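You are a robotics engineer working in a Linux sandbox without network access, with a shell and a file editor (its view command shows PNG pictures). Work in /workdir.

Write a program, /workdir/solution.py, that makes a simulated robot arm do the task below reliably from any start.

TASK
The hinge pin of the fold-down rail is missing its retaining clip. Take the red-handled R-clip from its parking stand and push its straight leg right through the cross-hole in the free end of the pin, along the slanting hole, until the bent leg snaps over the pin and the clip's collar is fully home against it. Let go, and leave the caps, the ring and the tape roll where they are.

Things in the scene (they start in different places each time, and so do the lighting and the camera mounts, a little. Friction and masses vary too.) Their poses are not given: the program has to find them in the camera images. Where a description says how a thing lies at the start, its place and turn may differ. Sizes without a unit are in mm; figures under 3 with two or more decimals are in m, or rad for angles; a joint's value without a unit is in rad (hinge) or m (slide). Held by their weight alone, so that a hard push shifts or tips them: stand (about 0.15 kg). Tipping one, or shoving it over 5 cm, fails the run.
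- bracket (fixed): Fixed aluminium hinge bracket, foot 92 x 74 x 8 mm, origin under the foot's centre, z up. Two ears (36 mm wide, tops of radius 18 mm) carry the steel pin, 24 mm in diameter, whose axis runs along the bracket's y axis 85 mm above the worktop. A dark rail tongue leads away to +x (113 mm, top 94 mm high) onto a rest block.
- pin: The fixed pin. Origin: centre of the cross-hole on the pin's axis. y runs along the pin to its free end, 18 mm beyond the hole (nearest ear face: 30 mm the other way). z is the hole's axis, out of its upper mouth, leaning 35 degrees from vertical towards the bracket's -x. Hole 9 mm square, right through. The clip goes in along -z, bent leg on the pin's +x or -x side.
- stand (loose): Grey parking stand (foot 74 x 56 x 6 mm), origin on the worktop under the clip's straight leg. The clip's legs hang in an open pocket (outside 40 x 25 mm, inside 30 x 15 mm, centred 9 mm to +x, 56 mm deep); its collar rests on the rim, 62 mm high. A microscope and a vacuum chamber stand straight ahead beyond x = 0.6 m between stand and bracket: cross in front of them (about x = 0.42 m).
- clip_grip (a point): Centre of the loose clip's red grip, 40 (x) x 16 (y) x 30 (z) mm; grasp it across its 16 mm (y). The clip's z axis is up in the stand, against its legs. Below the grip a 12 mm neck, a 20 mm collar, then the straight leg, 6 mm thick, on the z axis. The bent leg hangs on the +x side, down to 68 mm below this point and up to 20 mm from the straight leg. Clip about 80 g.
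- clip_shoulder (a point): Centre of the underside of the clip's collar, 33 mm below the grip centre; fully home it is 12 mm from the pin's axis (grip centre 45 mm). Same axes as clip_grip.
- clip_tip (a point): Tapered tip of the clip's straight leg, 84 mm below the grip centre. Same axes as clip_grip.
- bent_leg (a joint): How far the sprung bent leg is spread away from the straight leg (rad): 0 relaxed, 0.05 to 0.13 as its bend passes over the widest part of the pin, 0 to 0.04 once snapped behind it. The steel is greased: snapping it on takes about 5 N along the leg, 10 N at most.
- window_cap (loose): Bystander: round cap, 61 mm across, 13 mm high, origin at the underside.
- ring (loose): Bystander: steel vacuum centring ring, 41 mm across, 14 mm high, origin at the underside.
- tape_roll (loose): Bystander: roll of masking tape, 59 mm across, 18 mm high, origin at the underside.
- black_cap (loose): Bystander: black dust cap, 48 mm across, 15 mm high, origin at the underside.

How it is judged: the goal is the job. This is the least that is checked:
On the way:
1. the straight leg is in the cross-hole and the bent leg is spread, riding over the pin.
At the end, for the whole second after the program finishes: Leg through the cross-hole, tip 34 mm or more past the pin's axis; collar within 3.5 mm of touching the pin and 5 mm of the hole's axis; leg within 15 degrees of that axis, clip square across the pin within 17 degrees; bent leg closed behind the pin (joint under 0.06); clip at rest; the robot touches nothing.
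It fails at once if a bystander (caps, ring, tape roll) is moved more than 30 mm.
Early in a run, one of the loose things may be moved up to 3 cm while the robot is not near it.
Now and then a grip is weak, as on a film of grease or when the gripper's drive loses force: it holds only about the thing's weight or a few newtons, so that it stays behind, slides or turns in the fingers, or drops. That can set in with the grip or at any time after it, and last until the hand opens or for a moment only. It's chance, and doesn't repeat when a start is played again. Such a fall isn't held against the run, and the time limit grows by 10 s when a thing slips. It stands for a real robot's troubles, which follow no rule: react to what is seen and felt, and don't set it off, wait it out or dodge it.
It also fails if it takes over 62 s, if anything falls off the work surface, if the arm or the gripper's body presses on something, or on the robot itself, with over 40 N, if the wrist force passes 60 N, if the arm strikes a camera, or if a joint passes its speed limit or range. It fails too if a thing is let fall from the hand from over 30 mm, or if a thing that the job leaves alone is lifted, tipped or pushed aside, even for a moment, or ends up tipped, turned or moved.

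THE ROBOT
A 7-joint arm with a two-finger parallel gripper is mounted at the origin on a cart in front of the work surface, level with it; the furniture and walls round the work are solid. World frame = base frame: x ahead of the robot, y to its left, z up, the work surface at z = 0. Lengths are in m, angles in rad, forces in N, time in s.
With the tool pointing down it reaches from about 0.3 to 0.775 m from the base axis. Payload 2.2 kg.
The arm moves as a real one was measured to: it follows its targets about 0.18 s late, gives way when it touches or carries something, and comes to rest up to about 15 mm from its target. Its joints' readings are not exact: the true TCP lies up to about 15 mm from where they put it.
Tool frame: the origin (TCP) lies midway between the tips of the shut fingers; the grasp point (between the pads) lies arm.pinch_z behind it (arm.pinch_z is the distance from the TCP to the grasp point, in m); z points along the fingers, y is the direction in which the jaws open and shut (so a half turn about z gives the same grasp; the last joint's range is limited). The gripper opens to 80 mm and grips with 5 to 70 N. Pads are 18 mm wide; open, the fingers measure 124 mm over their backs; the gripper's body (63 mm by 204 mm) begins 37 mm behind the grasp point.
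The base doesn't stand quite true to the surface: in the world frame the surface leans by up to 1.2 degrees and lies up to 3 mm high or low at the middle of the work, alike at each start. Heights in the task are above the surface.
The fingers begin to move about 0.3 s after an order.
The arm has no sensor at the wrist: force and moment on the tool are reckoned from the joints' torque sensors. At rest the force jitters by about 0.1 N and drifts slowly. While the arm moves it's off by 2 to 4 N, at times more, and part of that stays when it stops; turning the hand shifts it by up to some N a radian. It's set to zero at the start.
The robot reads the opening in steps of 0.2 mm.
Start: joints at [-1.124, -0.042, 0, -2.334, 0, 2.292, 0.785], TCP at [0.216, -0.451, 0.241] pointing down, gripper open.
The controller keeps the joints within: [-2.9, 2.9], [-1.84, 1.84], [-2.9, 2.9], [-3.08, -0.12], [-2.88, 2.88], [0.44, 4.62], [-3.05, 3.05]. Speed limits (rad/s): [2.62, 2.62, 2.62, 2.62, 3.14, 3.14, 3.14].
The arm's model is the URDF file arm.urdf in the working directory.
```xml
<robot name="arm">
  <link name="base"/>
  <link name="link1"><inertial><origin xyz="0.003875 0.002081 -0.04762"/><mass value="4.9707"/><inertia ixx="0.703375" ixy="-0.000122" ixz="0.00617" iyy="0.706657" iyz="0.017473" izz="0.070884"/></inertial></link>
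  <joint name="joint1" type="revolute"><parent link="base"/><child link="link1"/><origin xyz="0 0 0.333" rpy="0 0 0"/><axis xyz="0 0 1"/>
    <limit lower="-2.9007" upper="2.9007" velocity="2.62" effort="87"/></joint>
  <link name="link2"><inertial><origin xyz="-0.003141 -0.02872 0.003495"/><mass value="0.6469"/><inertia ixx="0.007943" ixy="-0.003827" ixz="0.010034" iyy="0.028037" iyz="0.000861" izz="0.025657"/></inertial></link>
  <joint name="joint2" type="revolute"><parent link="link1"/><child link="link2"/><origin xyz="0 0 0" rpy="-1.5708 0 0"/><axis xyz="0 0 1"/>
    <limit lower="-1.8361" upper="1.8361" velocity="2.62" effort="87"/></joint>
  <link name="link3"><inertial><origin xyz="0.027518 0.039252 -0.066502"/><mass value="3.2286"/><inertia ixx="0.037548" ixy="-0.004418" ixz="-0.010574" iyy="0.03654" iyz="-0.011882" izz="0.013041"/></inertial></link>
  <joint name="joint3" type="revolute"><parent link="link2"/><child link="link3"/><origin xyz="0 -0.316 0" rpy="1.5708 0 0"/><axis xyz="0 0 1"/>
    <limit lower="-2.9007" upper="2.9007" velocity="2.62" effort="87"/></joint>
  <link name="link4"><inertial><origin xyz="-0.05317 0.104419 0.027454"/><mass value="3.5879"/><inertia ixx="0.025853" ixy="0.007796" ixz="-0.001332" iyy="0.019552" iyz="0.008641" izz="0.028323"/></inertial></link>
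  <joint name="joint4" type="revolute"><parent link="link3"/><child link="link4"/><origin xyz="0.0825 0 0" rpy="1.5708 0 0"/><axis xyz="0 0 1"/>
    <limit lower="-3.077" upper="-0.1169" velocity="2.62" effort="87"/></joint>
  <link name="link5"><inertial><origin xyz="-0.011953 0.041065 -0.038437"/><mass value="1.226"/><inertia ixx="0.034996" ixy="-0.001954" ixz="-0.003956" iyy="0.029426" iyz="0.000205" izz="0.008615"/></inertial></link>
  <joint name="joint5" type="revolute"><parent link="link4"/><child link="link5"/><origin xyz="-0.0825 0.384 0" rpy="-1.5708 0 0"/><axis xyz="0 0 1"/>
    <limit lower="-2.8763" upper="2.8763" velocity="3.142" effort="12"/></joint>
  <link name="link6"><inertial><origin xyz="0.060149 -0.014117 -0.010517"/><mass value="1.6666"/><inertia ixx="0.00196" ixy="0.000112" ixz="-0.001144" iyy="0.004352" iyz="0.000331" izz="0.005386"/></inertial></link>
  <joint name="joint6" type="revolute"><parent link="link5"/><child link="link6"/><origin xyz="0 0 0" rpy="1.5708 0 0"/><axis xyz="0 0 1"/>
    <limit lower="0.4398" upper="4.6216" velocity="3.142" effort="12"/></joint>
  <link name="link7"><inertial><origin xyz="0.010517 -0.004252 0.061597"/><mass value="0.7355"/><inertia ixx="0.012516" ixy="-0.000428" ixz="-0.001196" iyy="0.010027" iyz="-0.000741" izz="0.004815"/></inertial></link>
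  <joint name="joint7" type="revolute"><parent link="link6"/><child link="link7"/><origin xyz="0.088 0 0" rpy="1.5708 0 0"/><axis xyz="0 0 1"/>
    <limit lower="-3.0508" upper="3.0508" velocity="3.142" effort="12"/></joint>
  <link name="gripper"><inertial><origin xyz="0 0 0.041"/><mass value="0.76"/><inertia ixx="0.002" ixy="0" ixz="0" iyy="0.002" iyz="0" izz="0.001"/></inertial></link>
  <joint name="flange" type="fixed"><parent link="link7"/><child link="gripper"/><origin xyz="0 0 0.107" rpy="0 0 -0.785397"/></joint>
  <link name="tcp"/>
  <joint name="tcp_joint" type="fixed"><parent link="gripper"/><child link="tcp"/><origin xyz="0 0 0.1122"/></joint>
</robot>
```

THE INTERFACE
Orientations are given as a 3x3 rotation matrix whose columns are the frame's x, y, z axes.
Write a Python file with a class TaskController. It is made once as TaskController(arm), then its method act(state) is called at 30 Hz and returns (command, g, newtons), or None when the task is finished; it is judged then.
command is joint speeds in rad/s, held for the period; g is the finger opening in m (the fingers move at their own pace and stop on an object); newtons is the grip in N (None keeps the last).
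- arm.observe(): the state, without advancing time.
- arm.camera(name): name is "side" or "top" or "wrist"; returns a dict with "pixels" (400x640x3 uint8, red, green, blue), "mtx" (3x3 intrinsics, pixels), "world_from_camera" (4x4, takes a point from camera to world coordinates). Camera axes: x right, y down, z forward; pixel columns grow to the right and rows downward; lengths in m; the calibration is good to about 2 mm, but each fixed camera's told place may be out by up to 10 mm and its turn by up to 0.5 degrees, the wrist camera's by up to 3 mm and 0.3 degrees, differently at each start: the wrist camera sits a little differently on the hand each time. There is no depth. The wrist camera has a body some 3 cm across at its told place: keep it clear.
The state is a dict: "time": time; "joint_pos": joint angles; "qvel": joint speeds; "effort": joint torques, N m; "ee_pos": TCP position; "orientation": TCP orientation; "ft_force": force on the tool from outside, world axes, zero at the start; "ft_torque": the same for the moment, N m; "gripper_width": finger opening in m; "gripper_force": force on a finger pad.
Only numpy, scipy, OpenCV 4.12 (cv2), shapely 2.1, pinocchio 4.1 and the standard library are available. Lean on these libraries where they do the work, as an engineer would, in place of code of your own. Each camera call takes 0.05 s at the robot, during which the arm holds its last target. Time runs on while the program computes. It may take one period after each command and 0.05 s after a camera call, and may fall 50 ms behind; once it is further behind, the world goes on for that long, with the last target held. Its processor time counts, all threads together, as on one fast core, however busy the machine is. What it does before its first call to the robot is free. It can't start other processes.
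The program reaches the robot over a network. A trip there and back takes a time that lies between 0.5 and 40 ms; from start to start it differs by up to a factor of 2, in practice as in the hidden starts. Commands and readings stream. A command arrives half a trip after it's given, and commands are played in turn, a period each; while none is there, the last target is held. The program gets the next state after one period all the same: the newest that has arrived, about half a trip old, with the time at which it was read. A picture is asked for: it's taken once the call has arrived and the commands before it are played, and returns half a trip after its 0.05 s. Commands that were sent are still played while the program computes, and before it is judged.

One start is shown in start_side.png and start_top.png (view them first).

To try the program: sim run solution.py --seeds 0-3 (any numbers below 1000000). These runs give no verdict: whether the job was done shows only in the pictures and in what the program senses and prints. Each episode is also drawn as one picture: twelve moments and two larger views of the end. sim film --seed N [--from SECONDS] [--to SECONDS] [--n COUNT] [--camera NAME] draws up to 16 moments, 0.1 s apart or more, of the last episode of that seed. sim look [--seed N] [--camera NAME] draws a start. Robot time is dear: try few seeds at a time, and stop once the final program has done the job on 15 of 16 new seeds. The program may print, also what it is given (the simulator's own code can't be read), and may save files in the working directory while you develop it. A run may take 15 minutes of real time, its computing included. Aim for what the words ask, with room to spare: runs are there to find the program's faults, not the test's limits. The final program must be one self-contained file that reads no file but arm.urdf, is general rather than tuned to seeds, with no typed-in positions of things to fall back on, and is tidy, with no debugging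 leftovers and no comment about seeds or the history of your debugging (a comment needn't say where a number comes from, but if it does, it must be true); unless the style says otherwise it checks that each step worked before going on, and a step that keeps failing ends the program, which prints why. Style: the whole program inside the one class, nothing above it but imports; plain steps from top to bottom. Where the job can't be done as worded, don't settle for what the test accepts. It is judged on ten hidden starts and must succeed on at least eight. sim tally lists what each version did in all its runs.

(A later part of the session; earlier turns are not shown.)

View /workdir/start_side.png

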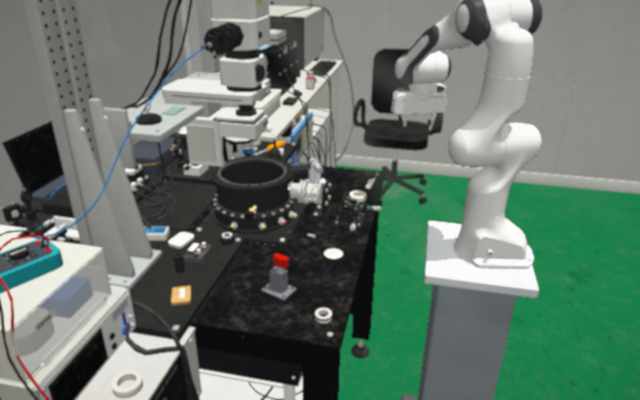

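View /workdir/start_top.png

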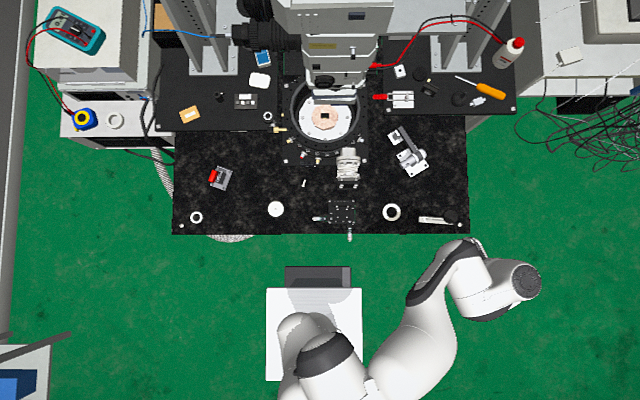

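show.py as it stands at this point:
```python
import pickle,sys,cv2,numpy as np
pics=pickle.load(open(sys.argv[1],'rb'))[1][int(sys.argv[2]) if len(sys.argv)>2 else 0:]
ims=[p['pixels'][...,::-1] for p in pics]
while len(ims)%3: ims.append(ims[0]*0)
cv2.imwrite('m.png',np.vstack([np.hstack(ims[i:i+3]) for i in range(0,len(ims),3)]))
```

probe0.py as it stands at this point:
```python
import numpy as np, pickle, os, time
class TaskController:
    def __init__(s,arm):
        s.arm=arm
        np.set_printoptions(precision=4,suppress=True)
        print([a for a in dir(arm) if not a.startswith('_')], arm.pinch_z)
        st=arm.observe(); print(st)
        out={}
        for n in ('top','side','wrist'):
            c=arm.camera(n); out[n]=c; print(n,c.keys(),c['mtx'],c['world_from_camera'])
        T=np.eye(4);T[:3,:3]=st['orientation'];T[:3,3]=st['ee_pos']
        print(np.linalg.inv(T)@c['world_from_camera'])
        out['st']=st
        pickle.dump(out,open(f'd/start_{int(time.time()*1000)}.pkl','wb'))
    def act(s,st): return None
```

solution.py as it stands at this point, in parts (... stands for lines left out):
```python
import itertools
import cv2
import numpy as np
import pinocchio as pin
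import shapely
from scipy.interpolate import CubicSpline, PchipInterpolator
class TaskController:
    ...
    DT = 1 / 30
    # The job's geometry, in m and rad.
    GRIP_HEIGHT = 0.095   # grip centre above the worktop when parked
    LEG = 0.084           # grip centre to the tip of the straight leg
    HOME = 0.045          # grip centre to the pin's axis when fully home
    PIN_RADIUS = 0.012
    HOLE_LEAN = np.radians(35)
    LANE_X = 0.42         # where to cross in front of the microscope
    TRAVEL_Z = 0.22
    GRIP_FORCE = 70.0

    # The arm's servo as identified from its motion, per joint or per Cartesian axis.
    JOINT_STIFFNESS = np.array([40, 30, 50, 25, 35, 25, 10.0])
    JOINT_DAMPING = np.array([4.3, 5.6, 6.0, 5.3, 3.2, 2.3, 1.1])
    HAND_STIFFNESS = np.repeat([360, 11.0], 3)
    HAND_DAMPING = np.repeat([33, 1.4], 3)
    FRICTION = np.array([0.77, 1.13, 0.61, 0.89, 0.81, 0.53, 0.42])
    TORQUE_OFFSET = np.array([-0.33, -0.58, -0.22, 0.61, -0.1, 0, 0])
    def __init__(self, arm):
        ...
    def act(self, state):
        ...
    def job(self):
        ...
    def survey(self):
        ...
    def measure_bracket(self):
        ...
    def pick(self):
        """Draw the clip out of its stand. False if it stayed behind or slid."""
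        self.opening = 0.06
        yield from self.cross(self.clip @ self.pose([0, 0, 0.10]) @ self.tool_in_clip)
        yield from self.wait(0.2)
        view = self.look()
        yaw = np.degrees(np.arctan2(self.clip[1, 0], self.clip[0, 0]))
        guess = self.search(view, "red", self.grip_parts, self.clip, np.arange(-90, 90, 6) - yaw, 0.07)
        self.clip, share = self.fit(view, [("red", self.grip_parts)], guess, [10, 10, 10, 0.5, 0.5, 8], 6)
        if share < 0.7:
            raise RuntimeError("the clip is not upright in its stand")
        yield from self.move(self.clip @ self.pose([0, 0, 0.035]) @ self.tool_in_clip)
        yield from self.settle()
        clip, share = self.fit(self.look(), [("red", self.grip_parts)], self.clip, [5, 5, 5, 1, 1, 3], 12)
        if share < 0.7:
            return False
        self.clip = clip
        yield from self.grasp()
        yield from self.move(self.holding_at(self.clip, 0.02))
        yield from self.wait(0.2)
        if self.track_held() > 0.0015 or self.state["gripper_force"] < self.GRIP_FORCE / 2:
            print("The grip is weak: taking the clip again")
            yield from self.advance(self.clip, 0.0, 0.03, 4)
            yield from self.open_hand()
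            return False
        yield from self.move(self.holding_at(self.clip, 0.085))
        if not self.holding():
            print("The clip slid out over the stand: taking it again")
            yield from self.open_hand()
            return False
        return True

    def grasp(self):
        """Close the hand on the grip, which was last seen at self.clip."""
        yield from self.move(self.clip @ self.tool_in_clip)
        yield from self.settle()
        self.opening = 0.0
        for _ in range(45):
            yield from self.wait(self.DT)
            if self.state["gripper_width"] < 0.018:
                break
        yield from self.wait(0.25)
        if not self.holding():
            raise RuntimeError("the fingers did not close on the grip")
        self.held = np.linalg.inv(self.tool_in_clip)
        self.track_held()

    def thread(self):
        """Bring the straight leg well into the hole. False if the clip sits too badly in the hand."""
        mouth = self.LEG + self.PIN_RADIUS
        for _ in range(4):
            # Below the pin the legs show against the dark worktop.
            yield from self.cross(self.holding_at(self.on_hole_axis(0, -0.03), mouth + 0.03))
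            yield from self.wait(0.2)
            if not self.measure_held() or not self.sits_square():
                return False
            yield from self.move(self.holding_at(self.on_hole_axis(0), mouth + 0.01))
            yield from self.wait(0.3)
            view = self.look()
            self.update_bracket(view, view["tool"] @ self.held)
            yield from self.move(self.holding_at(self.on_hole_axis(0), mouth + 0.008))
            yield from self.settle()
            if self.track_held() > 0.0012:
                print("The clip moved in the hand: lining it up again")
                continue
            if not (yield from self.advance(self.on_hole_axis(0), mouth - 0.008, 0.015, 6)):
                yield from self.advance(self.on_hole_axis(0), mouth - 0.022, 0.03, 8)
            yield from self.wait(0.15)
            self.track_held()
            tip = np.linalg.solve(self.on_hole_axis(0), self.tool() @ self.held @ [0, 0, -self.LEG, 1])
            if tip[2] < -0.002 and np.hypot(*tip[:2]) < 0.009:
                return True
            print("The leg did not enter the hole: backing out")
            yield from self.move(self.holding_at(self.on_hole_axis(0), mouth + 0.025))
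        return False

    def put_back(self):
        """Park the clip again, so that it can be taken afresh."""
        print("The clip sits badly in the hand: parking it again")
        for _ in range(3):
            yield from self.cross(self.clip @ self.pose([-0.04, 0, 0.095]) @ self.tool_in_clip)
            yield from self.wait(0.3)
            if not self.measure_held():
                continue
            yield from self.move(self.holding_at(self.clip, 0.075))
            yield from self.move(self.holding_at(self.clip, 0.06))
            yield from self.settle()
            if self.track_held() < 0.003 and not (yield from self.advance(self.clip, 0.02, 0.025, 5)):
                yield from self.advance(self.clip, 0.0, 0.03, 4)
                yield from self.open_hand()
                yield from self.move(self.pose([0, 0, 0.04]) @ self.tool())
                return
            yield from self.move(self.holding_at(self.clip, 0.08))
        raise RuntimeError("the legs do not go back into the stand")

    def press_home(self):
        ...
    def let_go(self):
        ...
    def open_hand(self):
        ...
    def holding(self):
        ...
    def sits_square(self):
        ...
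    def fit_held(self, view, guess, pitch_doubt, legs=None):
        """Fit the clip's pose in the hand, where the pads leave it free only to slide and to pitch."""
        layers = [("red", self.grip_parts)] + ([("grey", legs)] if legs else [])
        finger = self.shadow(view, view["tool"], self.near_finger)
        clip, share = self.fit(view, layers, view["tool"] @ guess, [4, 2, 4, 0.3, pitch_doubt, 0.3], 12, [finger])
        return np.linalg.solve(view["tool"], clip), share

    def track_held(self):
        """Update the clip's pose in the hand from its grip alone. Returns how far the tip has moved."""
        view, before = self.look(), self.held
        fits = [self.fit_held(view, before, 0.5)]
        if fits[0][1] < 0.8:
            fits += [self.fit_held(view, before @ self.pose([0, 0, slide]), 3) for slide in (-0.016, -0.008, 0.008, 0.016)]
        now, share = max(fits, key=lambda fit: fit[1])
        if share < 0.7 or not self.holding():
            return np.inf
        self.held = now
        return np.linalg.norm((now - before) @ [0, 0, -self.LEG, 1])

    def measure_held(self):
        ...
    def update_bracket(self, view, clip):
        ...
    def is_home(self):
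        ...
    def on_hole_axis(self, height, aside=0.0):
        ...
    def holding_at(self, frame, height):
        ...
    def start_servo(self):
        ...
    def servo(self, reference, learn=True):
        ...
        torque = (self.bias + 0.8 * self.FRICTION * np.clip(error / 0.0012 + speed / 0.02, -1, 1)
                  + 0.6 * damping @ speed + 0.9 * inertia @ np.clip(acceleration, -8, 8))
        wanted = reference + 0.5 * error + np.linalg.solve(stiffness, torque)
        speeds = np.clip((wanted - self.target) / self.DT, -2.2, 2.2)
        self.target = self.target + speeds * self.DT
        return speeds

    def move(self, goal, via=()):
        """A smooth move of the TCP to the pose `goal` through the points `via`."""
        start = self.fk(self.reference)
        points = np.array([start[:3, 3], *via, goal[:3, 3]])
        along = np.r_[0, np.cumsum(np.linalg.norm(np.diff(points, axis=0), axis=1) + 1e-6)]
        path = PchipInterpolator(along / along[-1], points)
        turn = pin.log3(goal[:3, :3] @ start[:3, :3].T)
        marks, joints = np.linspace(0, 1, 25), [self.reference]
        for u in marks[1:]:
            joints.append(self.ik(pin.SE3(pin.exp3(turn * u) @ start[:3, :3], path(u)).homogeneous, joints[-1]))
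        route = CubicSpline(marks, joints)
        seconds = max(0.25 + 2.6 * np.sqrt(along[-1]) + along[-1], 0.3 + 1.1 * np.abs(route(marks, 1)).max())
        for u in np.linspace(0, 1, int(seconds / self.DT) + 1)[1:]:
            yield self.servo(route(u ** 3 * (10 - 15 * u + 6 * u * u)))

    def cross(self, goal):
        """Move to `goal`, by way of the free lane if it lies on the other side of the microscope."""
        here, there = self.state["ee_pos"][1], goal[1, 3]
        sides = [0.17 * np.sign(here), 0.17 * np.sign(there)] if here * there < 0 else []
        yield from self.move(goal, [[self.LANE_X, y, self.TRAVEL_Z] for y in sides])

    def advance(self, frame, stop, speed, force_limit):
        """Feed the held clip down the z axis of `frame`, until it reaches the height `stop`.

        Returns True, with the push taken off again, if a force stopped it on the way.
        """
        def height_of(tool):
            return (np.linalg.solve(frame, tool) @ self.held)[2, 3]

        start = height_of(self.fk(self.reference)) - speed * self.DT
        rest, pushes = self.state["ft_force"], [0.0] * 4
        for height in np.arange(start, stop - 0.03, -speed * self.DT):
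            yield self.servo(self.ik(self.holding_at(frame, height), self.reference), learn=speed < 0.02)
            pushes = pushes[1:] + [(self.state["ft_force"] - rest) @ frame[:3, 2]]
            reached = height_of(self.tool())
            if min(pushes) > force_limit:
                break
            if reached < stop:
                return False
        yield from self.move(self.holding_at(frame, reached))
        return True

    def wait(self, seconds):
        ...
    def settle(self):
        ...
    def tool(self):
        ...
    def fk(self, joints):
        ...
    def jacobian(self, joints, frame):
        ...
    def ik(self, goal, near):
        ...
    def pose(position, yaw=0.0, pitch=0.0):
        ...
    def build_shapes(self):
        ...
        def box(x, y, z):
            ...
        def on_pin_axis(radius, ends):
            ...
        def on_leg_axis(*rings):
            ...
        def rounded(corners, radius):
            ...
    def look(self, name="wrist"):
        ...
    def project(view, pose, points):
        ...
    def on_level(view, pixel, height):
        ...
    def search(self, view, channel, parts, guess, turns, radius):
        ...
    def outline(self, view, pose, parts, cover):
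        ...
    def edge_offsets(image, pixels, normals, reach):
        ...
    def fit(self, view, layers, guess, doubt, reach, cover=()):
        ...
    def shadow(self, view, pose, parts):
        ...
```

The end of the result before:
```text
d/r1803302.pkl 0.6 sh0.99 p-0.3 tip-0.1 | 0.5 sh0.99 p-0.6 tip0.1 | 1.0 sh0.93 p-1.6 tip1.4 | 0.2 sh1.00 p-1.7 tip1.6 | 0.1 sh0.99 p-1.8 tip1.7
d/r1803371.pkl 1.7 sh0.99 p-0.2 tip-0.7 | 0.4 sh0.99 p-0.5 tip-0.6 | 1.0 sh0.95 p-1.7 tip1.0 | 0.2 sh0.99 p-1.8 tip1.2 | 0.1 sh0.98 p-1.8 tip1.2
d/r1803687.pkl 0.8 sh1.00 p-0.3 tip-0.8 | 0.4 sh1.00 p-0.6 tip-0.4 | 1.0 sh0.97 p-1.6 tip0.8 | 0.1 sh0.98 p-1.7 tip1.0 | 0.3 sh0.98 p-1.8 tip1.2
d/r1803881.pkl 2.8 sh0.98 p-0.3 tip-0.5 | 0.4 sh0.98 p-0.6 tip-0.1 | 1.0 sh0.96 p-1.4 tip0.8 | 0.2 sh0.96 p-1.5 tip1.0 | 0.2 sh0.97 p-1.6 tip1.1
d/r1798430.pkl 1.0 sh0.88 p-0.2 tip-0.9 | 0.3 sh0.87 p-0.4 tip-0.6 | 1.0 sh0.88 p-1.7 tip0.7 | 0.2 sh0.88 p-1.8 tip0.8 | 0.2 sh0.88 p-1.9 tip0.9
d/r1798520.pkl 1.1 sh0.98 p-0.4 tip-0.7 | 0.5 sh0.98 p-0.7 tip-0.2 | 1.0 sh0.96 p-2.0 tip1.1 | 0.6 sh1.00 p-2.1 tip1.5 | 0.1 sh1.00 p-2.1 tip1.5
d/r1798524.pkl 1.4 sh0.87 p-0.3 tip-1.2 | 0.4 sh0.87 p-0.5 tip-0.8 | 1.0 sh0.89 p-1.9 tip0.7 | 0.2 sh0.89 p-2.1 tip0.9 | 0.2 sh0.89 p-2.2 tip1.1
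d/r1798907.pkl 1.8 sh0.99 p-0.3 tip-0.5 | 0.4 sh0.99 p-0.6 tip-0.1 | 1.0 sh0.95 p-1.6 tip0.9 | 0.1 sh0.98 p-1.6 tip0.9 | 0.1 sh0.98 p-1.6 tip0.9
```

```bash
cd /workdir; python3 - <<'E'
s=open('solution.py').read()
def rep(a,b):
    global s
    assert a in s,a
    s=s.replace(a,b)
rep('''        self.held = np.linalg.inv(self.tool_in_clip)
        self.track_held()
''','''        self.held, _ = self.fit_held(self.look(), np.linalg.inv(self.tool_in_clip), 1)
''')
rep('''"""Update the clip's pose in the hand from its grip alone. Returns how far the tip has moved."""''','''"""Whether the clip has moved in the hand, going by its grip alone. If so, follow it."""''')
rep('''            return np.inf
        self.held = now
        return np.linalg.norm((now - before) @ [0, 0, -self.LEG, 1])
''','''            return True
        moved = np.linalg.norm((now - before) @ [0, 0, -self.LEG, 1]) > tolerance
        if moved:
            self.held = now
        return moved
''')
rep("def track_held(self):","def has_slipped(self, tolerance):")
rep("self.track_held() > 0.0015","self.has_slipped(0.002)");rep("self.track_held() > 0.0012","self.has_slipped(0.0012)");rep("self.track_held() < 0.003","not self.has_slipped(0.003)");rep("self.track_held()","self.has_slipped(0.002)")
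open('solution.py','w').write(s)
t=open('dev_tail.txt').read()
t=t.replace("if VERB or (len(layers)==2 and sh>.7):","if VERB:")
t=t.replace("    def act(s,st):","""    def measure_held(s):
        r=super().measure_held();h=s.tool_in_clip@s.held;print(f"{s.state['time']:.1f} held",r,h[:3,3]*1e3,np.degrees(pin.rpy.matrixToRpy(h[:3,:3])),f'pic{len(s.pics)-1}');return r
    def act(s,st):""")
open('dev_tail.txt','w').write(t)
E
cat > fault.txt <<'E'
_D=TaskController
class TaskController(_D):
    n=0;m=0;k=0
    def grasp(s):
        s.n+=1
        if s.n==1 and 'turn' in F:
            keep=s.tool_in_clip;s.tool_in_clip=s.pose([0,0,F['turn'][1]],pitch=np.radians(F['turn'][0]))@keep
            yield from super().grasp();s.tool_in_clip=keep
        else:
            yield from super().grasp()
            if s.n==1 and 'stay' in F: s.opening=.0185;yield from s.wait(.5)
    def thread(s):
        s.m+=1
        if s.m==1: s.held=np.linalg.inv(s.tool_in_clip) if 'turn' in F else s.held
        return (yield from super().thread())
    def update_bracket(s,v,c):
        super().update_bracket(v,c);s.k+=1
        if s.k==1 and 'miss' in F: s.bracket=s.bracket@s.pose([0,.007,0])
    def press_home(s):
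        if 'press' in F: del F['press'];s.opening=.0175;yield from s.wait(.5)
        yield from super().press_home()
E
mk(){ cat solution.py dev_tail.txt fault.txt > f.py; echo "F=$1" >> f.py; sim run f.py --seeds $2; }
mk "{'stay':1,'miss':1,'press':1}" 4; mk "{'turn':(-25,0)}" 5; mk "{'turn':(10,.007)}" 6
```

```text
seed 4: ran (39.98 s)
  peaks (forces smoothed over 0.04 s; joint_speed as a share of its limit): {'wrist_N': 5.16, 'joint_speed': 0.49}
  printed:
    The grip is weak: taking the clip again
    25.8 held True [-2.1  0.8 -1.2] [-0.  -1.4 -0. ] pic11
    The leg did not enter the hole: backing out
    31.0 held True [-2.2  0.9 -1.4] [-0.1 -1.5 -0.1] pic15
    Collar -0.0 mm from home
    Clip fitted at 38.6 s
    shares 0.94 0.99 1.00 0.88 0.97 1.00 1.00 0.86 0.88 0.89 0.11 0.88 0.89 0.89 0.88 0.32 0.89 0.89 0.89 0.85 0.99 0.99 0.98 | weak frames 1
    d/r1828625.pkl
seed 4 drawn, picture: /workdir/pics/film_17_4.png
1 run
seed 5: ran (59.92 s)
  peaks (forces smoothed over 0.04 s; joint_speed as a share of its limit): {'wrist_N': 20.29, 'joint_speed': 0.53}
  printed:
    25.4 held True [-3.8 -0.   2.3] [-0.1 24.1 -0.2] pic7
    The clip sits badly in the hand: parking it again
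    31.1 held True [-3.5 -0.2  2.5] [-0.1 24.3 -0.4] pic8
    51.0 held True [-2.1  0.1 -3.2] [-0.1 -1.9 -0.3] pic14
    Collar 0.1 mm from home
    Clip fitted at 58.6 s
    shares 0.94 1.00 1.00 0.83 0.85 0.81 0.00 0.86 0.00 0.87 1.00 0.99 0.86 0.87 0.85 0.23 0.88 0.86 0.87 0.87 0.96 0.96 0.96 | weak frames 3
    d/r1842396.pkl
seed 5 drawn, picture: /workdir/pics/film_18_5.png
1 run
seed 6: ran (28.92 s)
  peaks (forces smoothed over 0.04 s; joint_speed as a share of its limit): {'wrist_N': 16.51, 'joint_speed': 0.51}
  printed:
    19.4 held True [ 1.  -0.3 -7.8] [  0.  -11.6   0. ] pic7
    Collar 0.8 mm from home
    Clip fitted at 27.6 s
    shares 0.97 1.00 1.00 0.97 0.97 0.86 0.43 0.94 0.99 0.99 0.94 1.00 1.00 1.00 | weak frames 0
    d/r1851043.pkl
seed 6 drawn, picture: /workdir/pics/film_19_6.png
1 run
```

```bash
cd /workdir; python3 - <<'E'
import pickle,numpy as np,cv2
log,pics,fits=pickle.load(open('d/r1842396.pkl','rb'));print([round(p['t'],1) for p in pics])
log,pics,fits=pickle.load(open('d/r1851043.pkl','rb'));print([round(p['t'],1) for p in pics])
np.set_printoptions(precision=2,suppress=True)
for s,r in log[::15]: print(round(s['time'],1),s['ee_pos'],r)
E
python3 show.py d/r1842396.pkl 6
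```

View /workdir/m.png

```text
[0.0, 0.0, 3.0, 7.7, 8.9, 12.0, 12.8, 25.4, 31.1, 33.3, 39.7, 40.8, 43.3, 44.2, 51.0, 52.1, 52.8, 54.6, 58.6]
[0.0, 0.0, 3.1, 8.3, 9.5, 12.2, 13.1, 19.4, 20.5, 21.8, 23.7, 27.6]
0.0 [ 0.22 -0.45  0.24] [-1.12 -0.04  0.   -2.34  0.    2.29  0.79]
0.6 [ 0.22 -0.45  0.24] [-1.11 -0.05  0.   -2.36  0.03  2.33  0.7 ]
1.1 [ 0.26 -0.43  0.23] [-1.04 -0.04  0.   -2.42  0.23  2.47  0.3 ]
1.6 [ 0.32 -0.41  0.21] [-0.92  0.02  0.   -2.41  0.62  2.55 -0.42]
2.1 [ 0.38 -0.38  0.2 ] [-0.86  0.13  0.01 -2.32  0.89  2.47 -1.  ]
2.6 [ 0.42 -0.37  0.19] [-0.84  0.18  0.01 -2.27  0.95  2.41 -1.2 ]
3.2 [ 0.42 -0.37  0.19] [-0.84  0.18  0.01 -2.26  0.95  2.41 -1.21]
3.7 [ 0.42 -0.36  0.19] [-0.83  0.16  0.01 -2.29  0.95  2.42 -1.19]
4.2 [ 0.42 -0.33  0.19] [-0.76  0.06  0.01 -2.39  0.93  2.48 -1.1 ]
4.7 [ 0.42 -0.26  0.21] [-0.59 -0.11  0.02 -2.56  0.86  2.59 -0.85]
5.2 [ 0.42 -0.16  0.22] [-0.33 -0.27  0.03 -2.75  0.65  2.73 -0.35]
5.7 [ 0.42 -0.02  0.22] [-0.01 -0.33  0.06 -2.81  0.25  2.75  0.42]
6.2 [0.42 0.11 0.22] [ 0.25 -0.24  0.08 -2.68  0.02  2.62  0.98]
6.7 [0.43 0.2  0.22] [ 0.38 -0.03  0.08 -2.43 -0.03  2.49  1.21]
7.2 [0.5  0.25 0.2 ] [ 0.39  0.23  0.08 -2.13 -0.04  2.38  1.27]
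7.7 [0.54 0.28 0.19] [ 0.4   0.34  0.08 -1.97 -0.04  2.32  1.28]
8.2 [0.55 0.28 0.18] [ 0.4   0.36  0.08 -1.95 -0.04  2.31  1.29]
8.7 [0.55 0.28 0.18] [ 0.39  0.39  0.08 -1.95 -0.04  2.34  1.34]
9.2 [0.56 0.28 0.13] [ 0.39  0.47  0.08 -1.94 -0.05  2.4   1.45]
9.8 [0.56 0.28 0.13] [ 0.39  0.48  0.08 -1.92 -0.03  2.38  1.43]
10.3 [0.55 0.28 0.1 ] [ 0.37  0.57  0.08 -1.81  0.06  2.24  1.35]
10.8 [0.55 0.28 0.1 ] [ 0.37  0.57  0.08 -1.81  0.06  2.24  1.35]
11.3 [0.55 0.28 0.1 ] [ 0.37  0.57  0.08 -1.81  0.06  2.24  1.35]
11.8 [0.55 0.28 0.1 ] [ 0.37  0.57  0.08 -1.81  0.06  2.24  1.35]
12.3 [0.55 0.28 0.1 ] [ 0.37  0.57  0.08 -1.81  0.06  2.24  1.35]
12.8 [0.55 0.28 0.12] [ 0.37  0.54  0.08 -1.8   0.06  2.19  1.34]
13.4 [0.55 0.28 0.13] [ 0.37  0.53  0.08 -1.8   0.06  2.17  1.35]
13.9 [0.55 0.28 0.17] [ 0.37  0.45  0.08 -1.77  0.07  2.07  1.35]
14.4 [0.55 0.28 0.19] [ 0.37  0.44  0.08 -1.78  0.07  2.07  1.35]
14.9 [0.54 0.27 0.19] [ 0.37  0.36  0.08 -1.9   0.07  2.12  1.33]
15.4 [0.49 0.25 0.2 ] [ 0.37  0.13  0.08 -2.19  0.07  2.25  1.28]
15.9 [0.43 0.19 0.22] [ 0.3  -0.14  0.08 -2.51  0.06  2.39  1.13]
16.4 [0.42 0.1  0.22] [ 0.08 -0.28  0.07 -2.7   0.1   2.56  0.75]
16.9 [ 0.42 -0.04  0.22] [-0.24 -0.3   0.05 -2.76  0.36  2.67  0.08]
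17.4 [ 0.42 -0.17  0.22] [-0.52 -0.17  0.03 -2.63  0.68  2.63 -0.6 ]
17.9 [ 0.42 -0.27  0.21] [-0.71  0.02  0.02 -2.44  0.87  2.53 -1.03]
18.4 [ 0.42 -0.34  0.18] [-0.82  0.17  0.02 -2.3   0.93  2.45 -1.23]
18.9 [ 0.42 -0.37  0.17] [-0.86  0.23  0.02 -2.24  0.95  2.42 -1.29]
19.4 [ 0.42 -0.37  0.17] [-0.86  0.23  0.02 -2.23  0.95  2.42 -1.29]
19.9 [ 0.43 -0.37  0.17] [-0.78  0.22  0.02 -2.22  0.73  2.5  -1.05]
20.4 [ 0.45 -0.36  0.18] [-0.75  0.23  0.02 -2.22  0.64  2.52 -0.95]
21.0 [ 0.45 -0.36  0.18] [-0.75  0.23  0.02 -2.21  0.65  2.52 -0.95]
21.5 [ 0.45 -0.36  0.18] [-0.75  0.23  0.02 -2.21  0.65  2.52 -0.95]
22.0 [ 0.45 -0.36  0.18] [-0.75  0.23  0.02 -2.21  0.65  2.52 -0.96]
22.5 [ 0.46 -0.36  0.17] [-0.74  0.25  0.02 -2.21  0.66  2.54 -0.96]
23.0 [ 0.46 -0.36  0.16] [-0.73  0.27  0.02 -2.2   0.67  2.55 -0.96]
23.5 [ 0.47 -0.35  0.15] [-0.71  0.3   0.02 -2.19  0.69  2.57 -0.97]
24.1 [ 0.47 -0.35  0.15] [-0.7   0.32  0.02 -2.18  0.7   2.59 -0.98]
24.6 [ 0.48 -0.35  0.14] [-0.69  0.35  0.02 -2.17  0.72  2.61 -0.99]
25.1 [ 0.48 -0.35  0.13] [-0.67  0.38  0.02 -2.16  0.74  2.62 -0.99]
25.6 [ 0.48 -0.35  0.13] [-0.68  0.36  0.02 -2.16  0.73  2.61 -0.99]
26.1 [ 0.48 -0.35  0.13] [-0.68  0.36  0.02 -2.17  0.73  2.61 -0.99]
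26.6 [ 0.48 -0.35  0.13] [-0.69  0.34  0.02 -2.17  0.72  2.6  -0.98]
27.1 [ 0.47 -0.36  0.17] [-0.73  0.24  0.02 -2.2   0.64  2.53 -0.93]
27.6 [ 0.46 -0.35  0.18] [-0.73  0.23  0.02 -2.2   0.64  2.52 -0.93]
```

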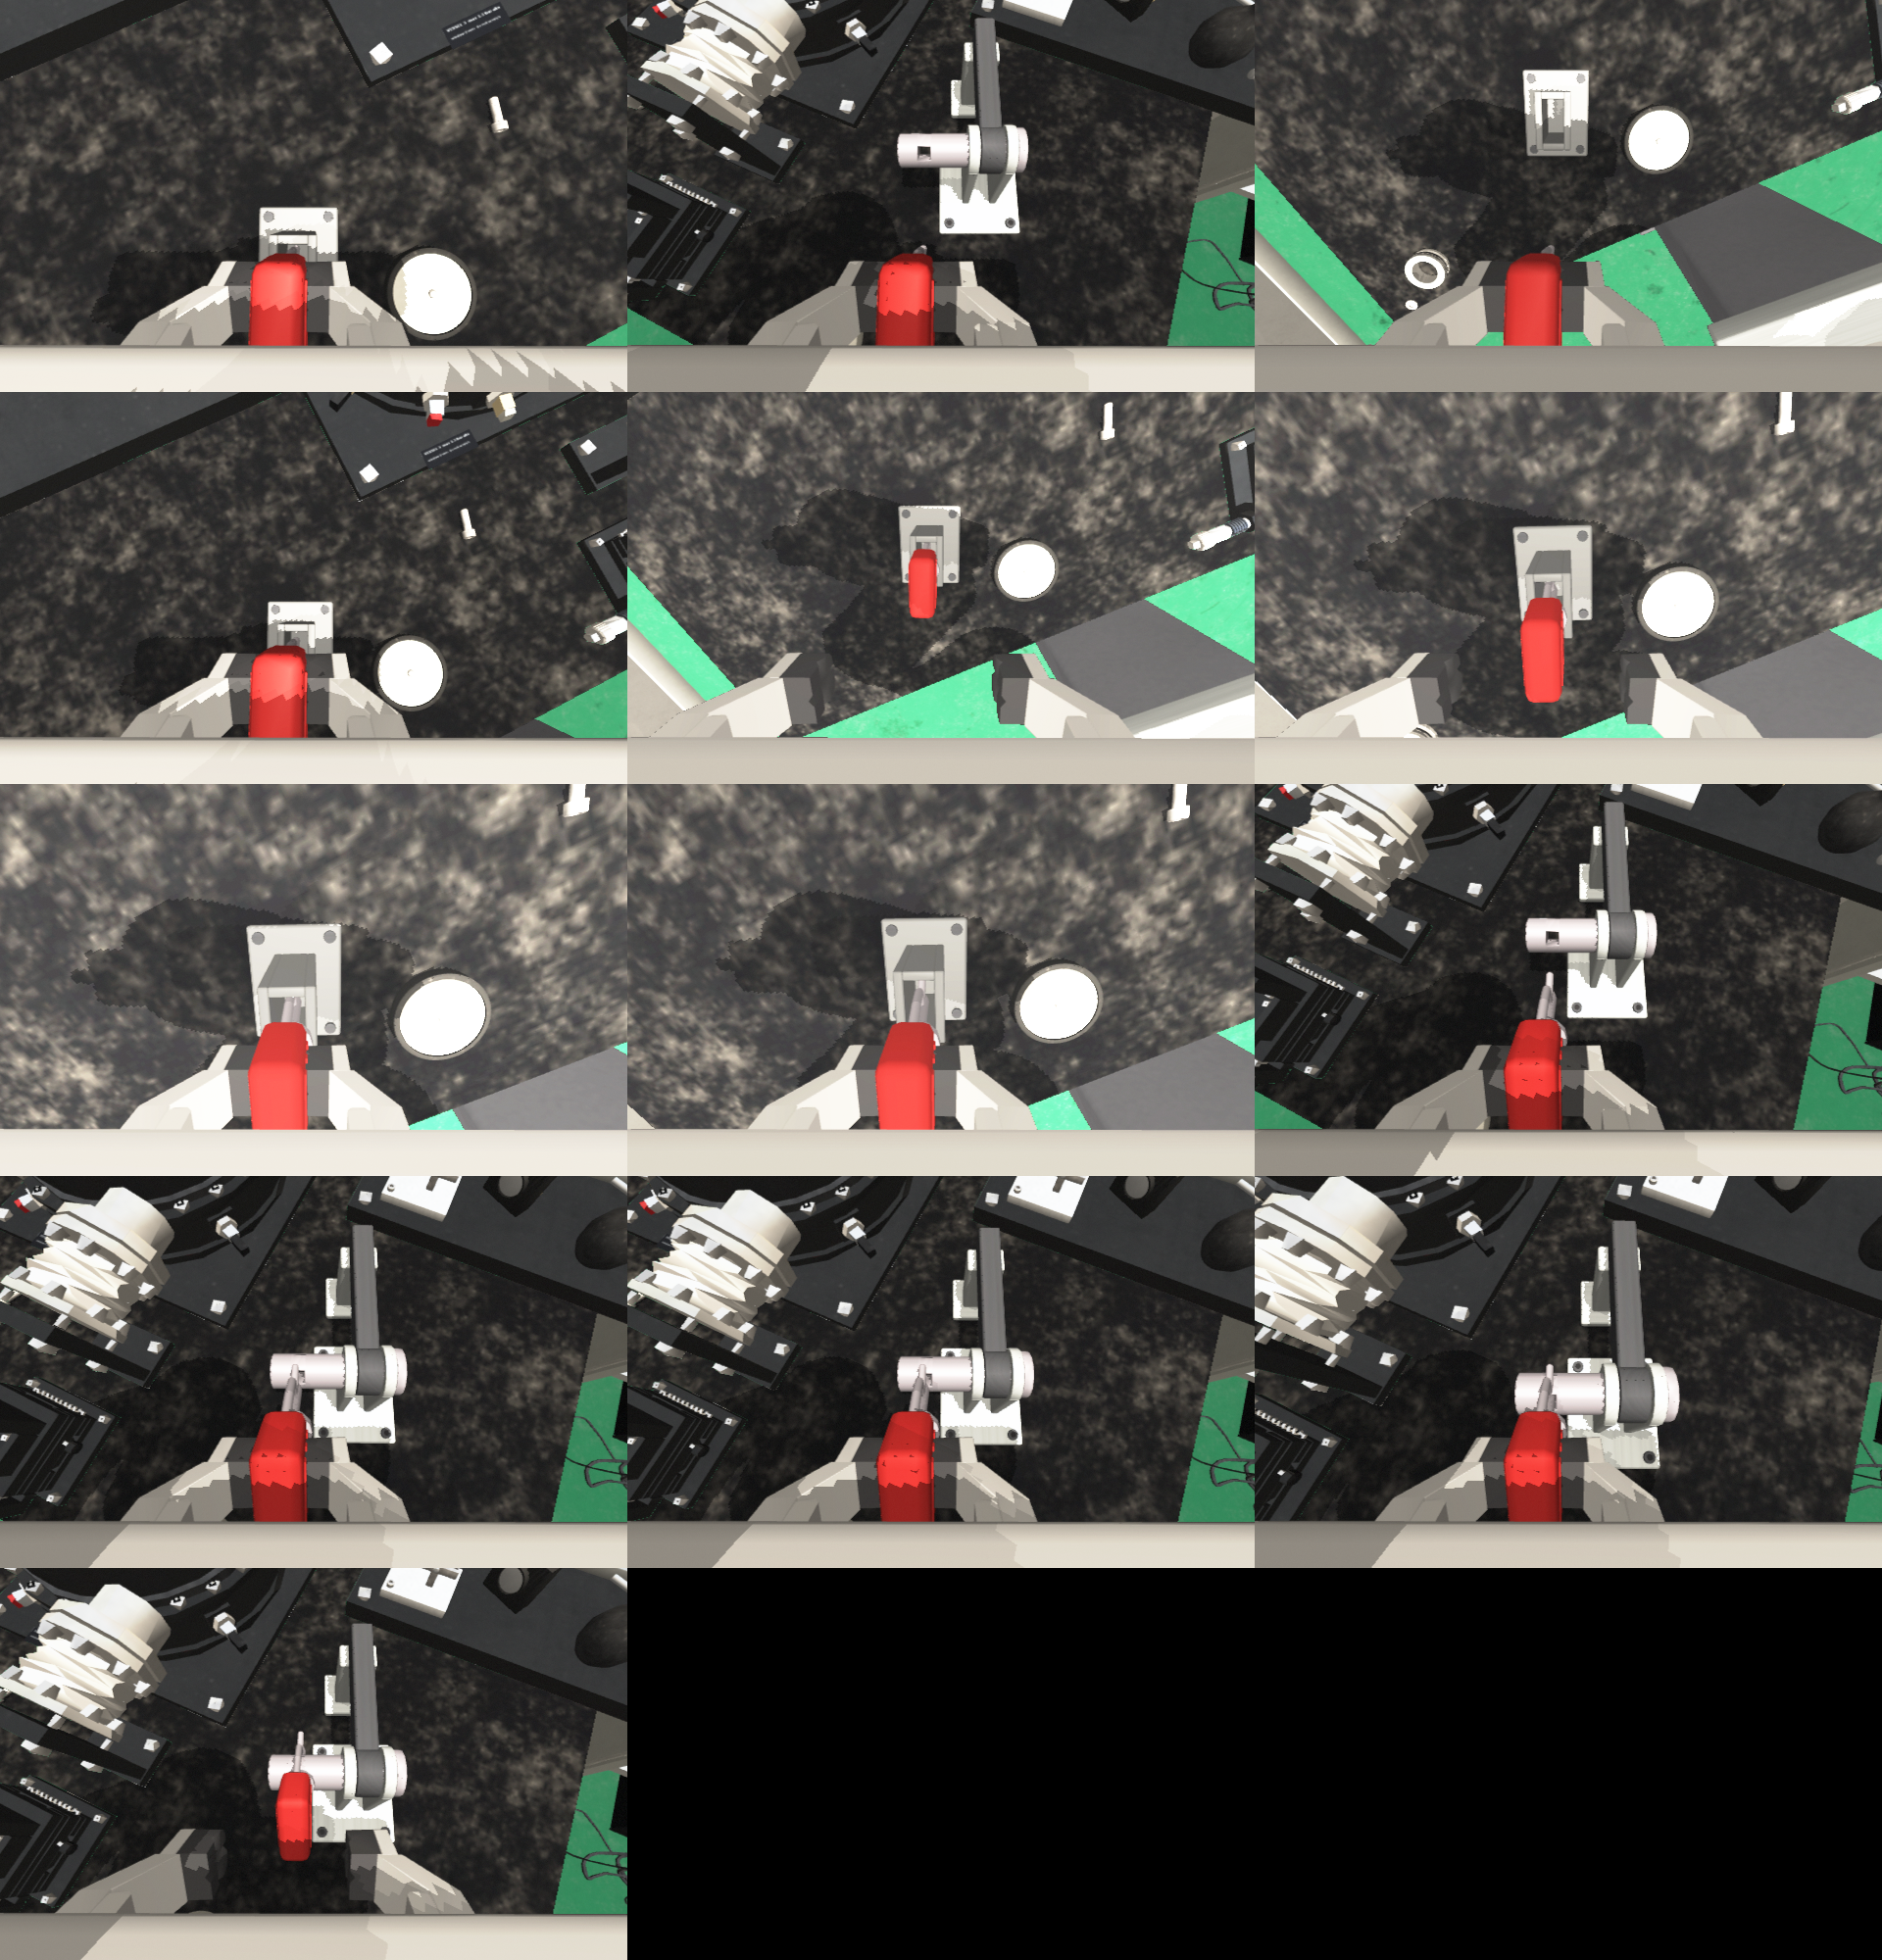

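```bash
cd /workdir; python3 - <<'E'
s=open('solution.py').read()
a=s.index("    def move(self"); b=s.index("    def advance(")
s=s[:a]+'''    def move(self, *poses):
        """A smooth move of the TCP through `poses`, to rest at the last."""
        start = self.fk(self.reference)
        knots = np.array([np.r_[pose[:3, 3], pin.log3(pose[:3, :3] @ start[:3, :3].T)] for pose in (start, *poses)])
        legs = np.linalg.norm(np.diff(knots, axis=0) * np.repeat([1, 0.1], 3), axis=1) + 1e-6
        path = PchipInterpolator(np.r_[0, np.cumsum(legs)] / legs.sum(), knots)
        joints = [self.reference]
        for knot in path(np.linspace(0, 1, 25)[1:]):
            joints.append(self.ik(pin.SE3(pin.exp3(knot[3:]) @ start[:3, :3], knot[:3]).homogeneous, joints[-1]))
        travel = np.r_[0, np.cumsum(np.linalg.norm(np.diff(joints, axis=0), axis=1) + 1e-9)]
        route = CubicSpline(travel / travel[-1], joints)
        seconds = max(0.25 + 2.6 * np.sqrt(legs.sum()) + legs.sum(), 0.3 + 0.95 * travel[-1])
        for u in np.linspace(0, 1, int(seconds / self.DT) + 1)[1:]:
            yield self.servo(route(u ** 3 * (10 - 15 * u + 6 * u * u)))

    def cross(self, goal):
        """Move to `goal`; if it lies beyond the microscope, pass in front of that with the hand upright."""
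        ends = [self.tool(), goal] if self.state["ee_pos"][1] * goal[1, 3] < 0 else []
        lane = [self.pose([self.LANE_X, 0.14 * np.sign(end[1, 3]), self.TRAVEL_Z]) @ self.tool_in_clip for end in ends]
        yield from self.move(*lane, goal)

'''+s[b:]
s=s.replace("TRAVEL_Z = 0.22","TRAVEL_Z = 0.23")
open('solution.py','w').write(s)
E
cat solution.py dev_tail.txt > dev.py; sim run dev.py --seeds 12-19 | grep -v drawn
```

```text
seed 12: ran (24.78 s)
  peaks (forces smoothed over 0.04 s; joint_speed as a share of its limit): {'wrist_N': 20.12, 'joint_speed': 0.48}
  printed:
    15.9 held True [-1.6  1.  -1.8] [-0.1 -1.8 -0.2] pic7
    Collar 0.7 mm from home
    Clip fitted at 23.4 s
    shares 0.95 1.00 1.00 1.00 1.00 0.95 0.51 0.96 1.00 0.99 0.88 0.99 0.99 0.90 | weak frames 0
    d/r1864416.pkl
seed 13: ran (25.32 s)
  peaks (forces smoothed over 0.04 s; joint_speed as a share of its limit): {'wrist_N': 18.69, 'joint_speed': 0.49}
  printed:
    16.6 held True [-1.4 -0.6 -0.5] [ 0.3 -1.7  0.2] pic7
    Collar 0.2 mm from home
    Clip fitted at 24.0 s
    shares 0.94 1.00 1.00 1.00 1.00 0.99 0.59 0.92 0.99 1.00 0.83 1.00 1.00 0.96 | weak frames 0
    d/r1864833.pkl
seed 14: ran (25.68 s)
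  peaks (forces smoothed over 0.04 s; joint_speed as a share of its limit): {'wrist_N': 15.99, 'joint_speed': 0.5}
  printed:
    16.6 held True [-1.2 -0.1 -1.2] [ 0.2 -1.5  0.1] pic7
    Collar 1.7 mm from home
    Clip fitted at 24.3 s
    shares 0.97 1.00 1.00 0.99 1.00 0.97 0.15 0.94 1.00 1.00 0.87 1.00 1.00 0.98 | weak frames 0
    d/r1864598.pkl
seed 15: ran (24.45 s)
  peaks (forces smoothed over 0.04 s; joint_speed as a share of its limit): {'wrist_N': 19.74, 'joint_speed': 0.46}
  printed:
    15.7 held True [-1.4  3.5 -0.9] [ 0.  -1.7 -0. ] pic7
    Collar 1.1 mm from home
    Clip fitted at 23.1 s
    shares 0.93 1.00 1.00 1.00 1.00 0.95 0.51 0.94 0.99 1.00 0.88 1.00 1.00 1.00 | weak frames 0
    d/r1865733.pkl
seed 16: ran (25.25 s)
  peaks (forces smoothed over 0.04 s; joint_speed as a share of its limit): {'wrist_N': 17.66, 'joint_speed': 0.48}
  printed:
    16.5 held True [-1.3  1.4 -1.2] [-0.  -1.4 -0.1] pic7
    Collar 1.4 mm from home
    Clip fitted at 23.9 s
    shares 0.89 1.00 1.00 1.00 0.99 0.94 0.28 0.91 0.97 0.98 0.85 0.99 0.98 0.98 | weak frames 0
    d/r1871592.pkl
seed 17: ran (24.89 s)
  peaks (forces smoothed over 0.04 s; joint_speed as a share of its limit): {'wrist_N': 19.86, 'joint_speed': 0.49}
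  printed:
    16.1 held True [-1.7  1.4 -1.2] [-0.  -1.6 -0.1] pic7
    Collar 1.3 mm from home
    Clip fitted at 23.5 s
    shares 0.96 1.00 0.99 0.97 0.97 0.95 0.18 0.92 0.96 0.97 0.89 0.99 0.99 0.99 | weak frames 0
    d/r1870990.pkl
seed 18: ran (31.79 s)
  peaks (forces smoothed over 0.04 s; joint_speed as a share of its limit): {'wrist_N': 19.14, 'joint_speed': 0.49}
  printed:
    The grip is weak: taking the clip again
    23.0 held True [-1.6  0.3 -0.5] [ 0.3 -1.3  0. ] pic11
    Collar 1.2 mm from home
    Clip fitted at 30.4 s
    shares 0.97 1.00 0.99 0.99 1.00 1.00 1.00 1.00 1.00 0.93 0.56 0.97 1.00 1.00 0.93 1.00 1.00 1.00 | weak frames 9
    d/r1873446.pkl
seed 19: ran (24.32 s)
  peaks (forces smoothed over 0.04 s; joint_speed as a share of its limit): {'wrist_N': 20.05, 'joint_speed': 0.47}
  printed:
    15.6 held True [-1.8  2.2 -0.5] [ 0.1 -1.6 -0.4] pic7
    Collar 0.8 mm from home
    Clip fitted at 23.0 s
    shares 0.95 1.00 1.00 0.99 1.00 0.97 0.52 0.96 0.99 1.00 0.90 0.99 0.99 0.94 | weak frames 0
    d/r1872707.pkl
8 run
```

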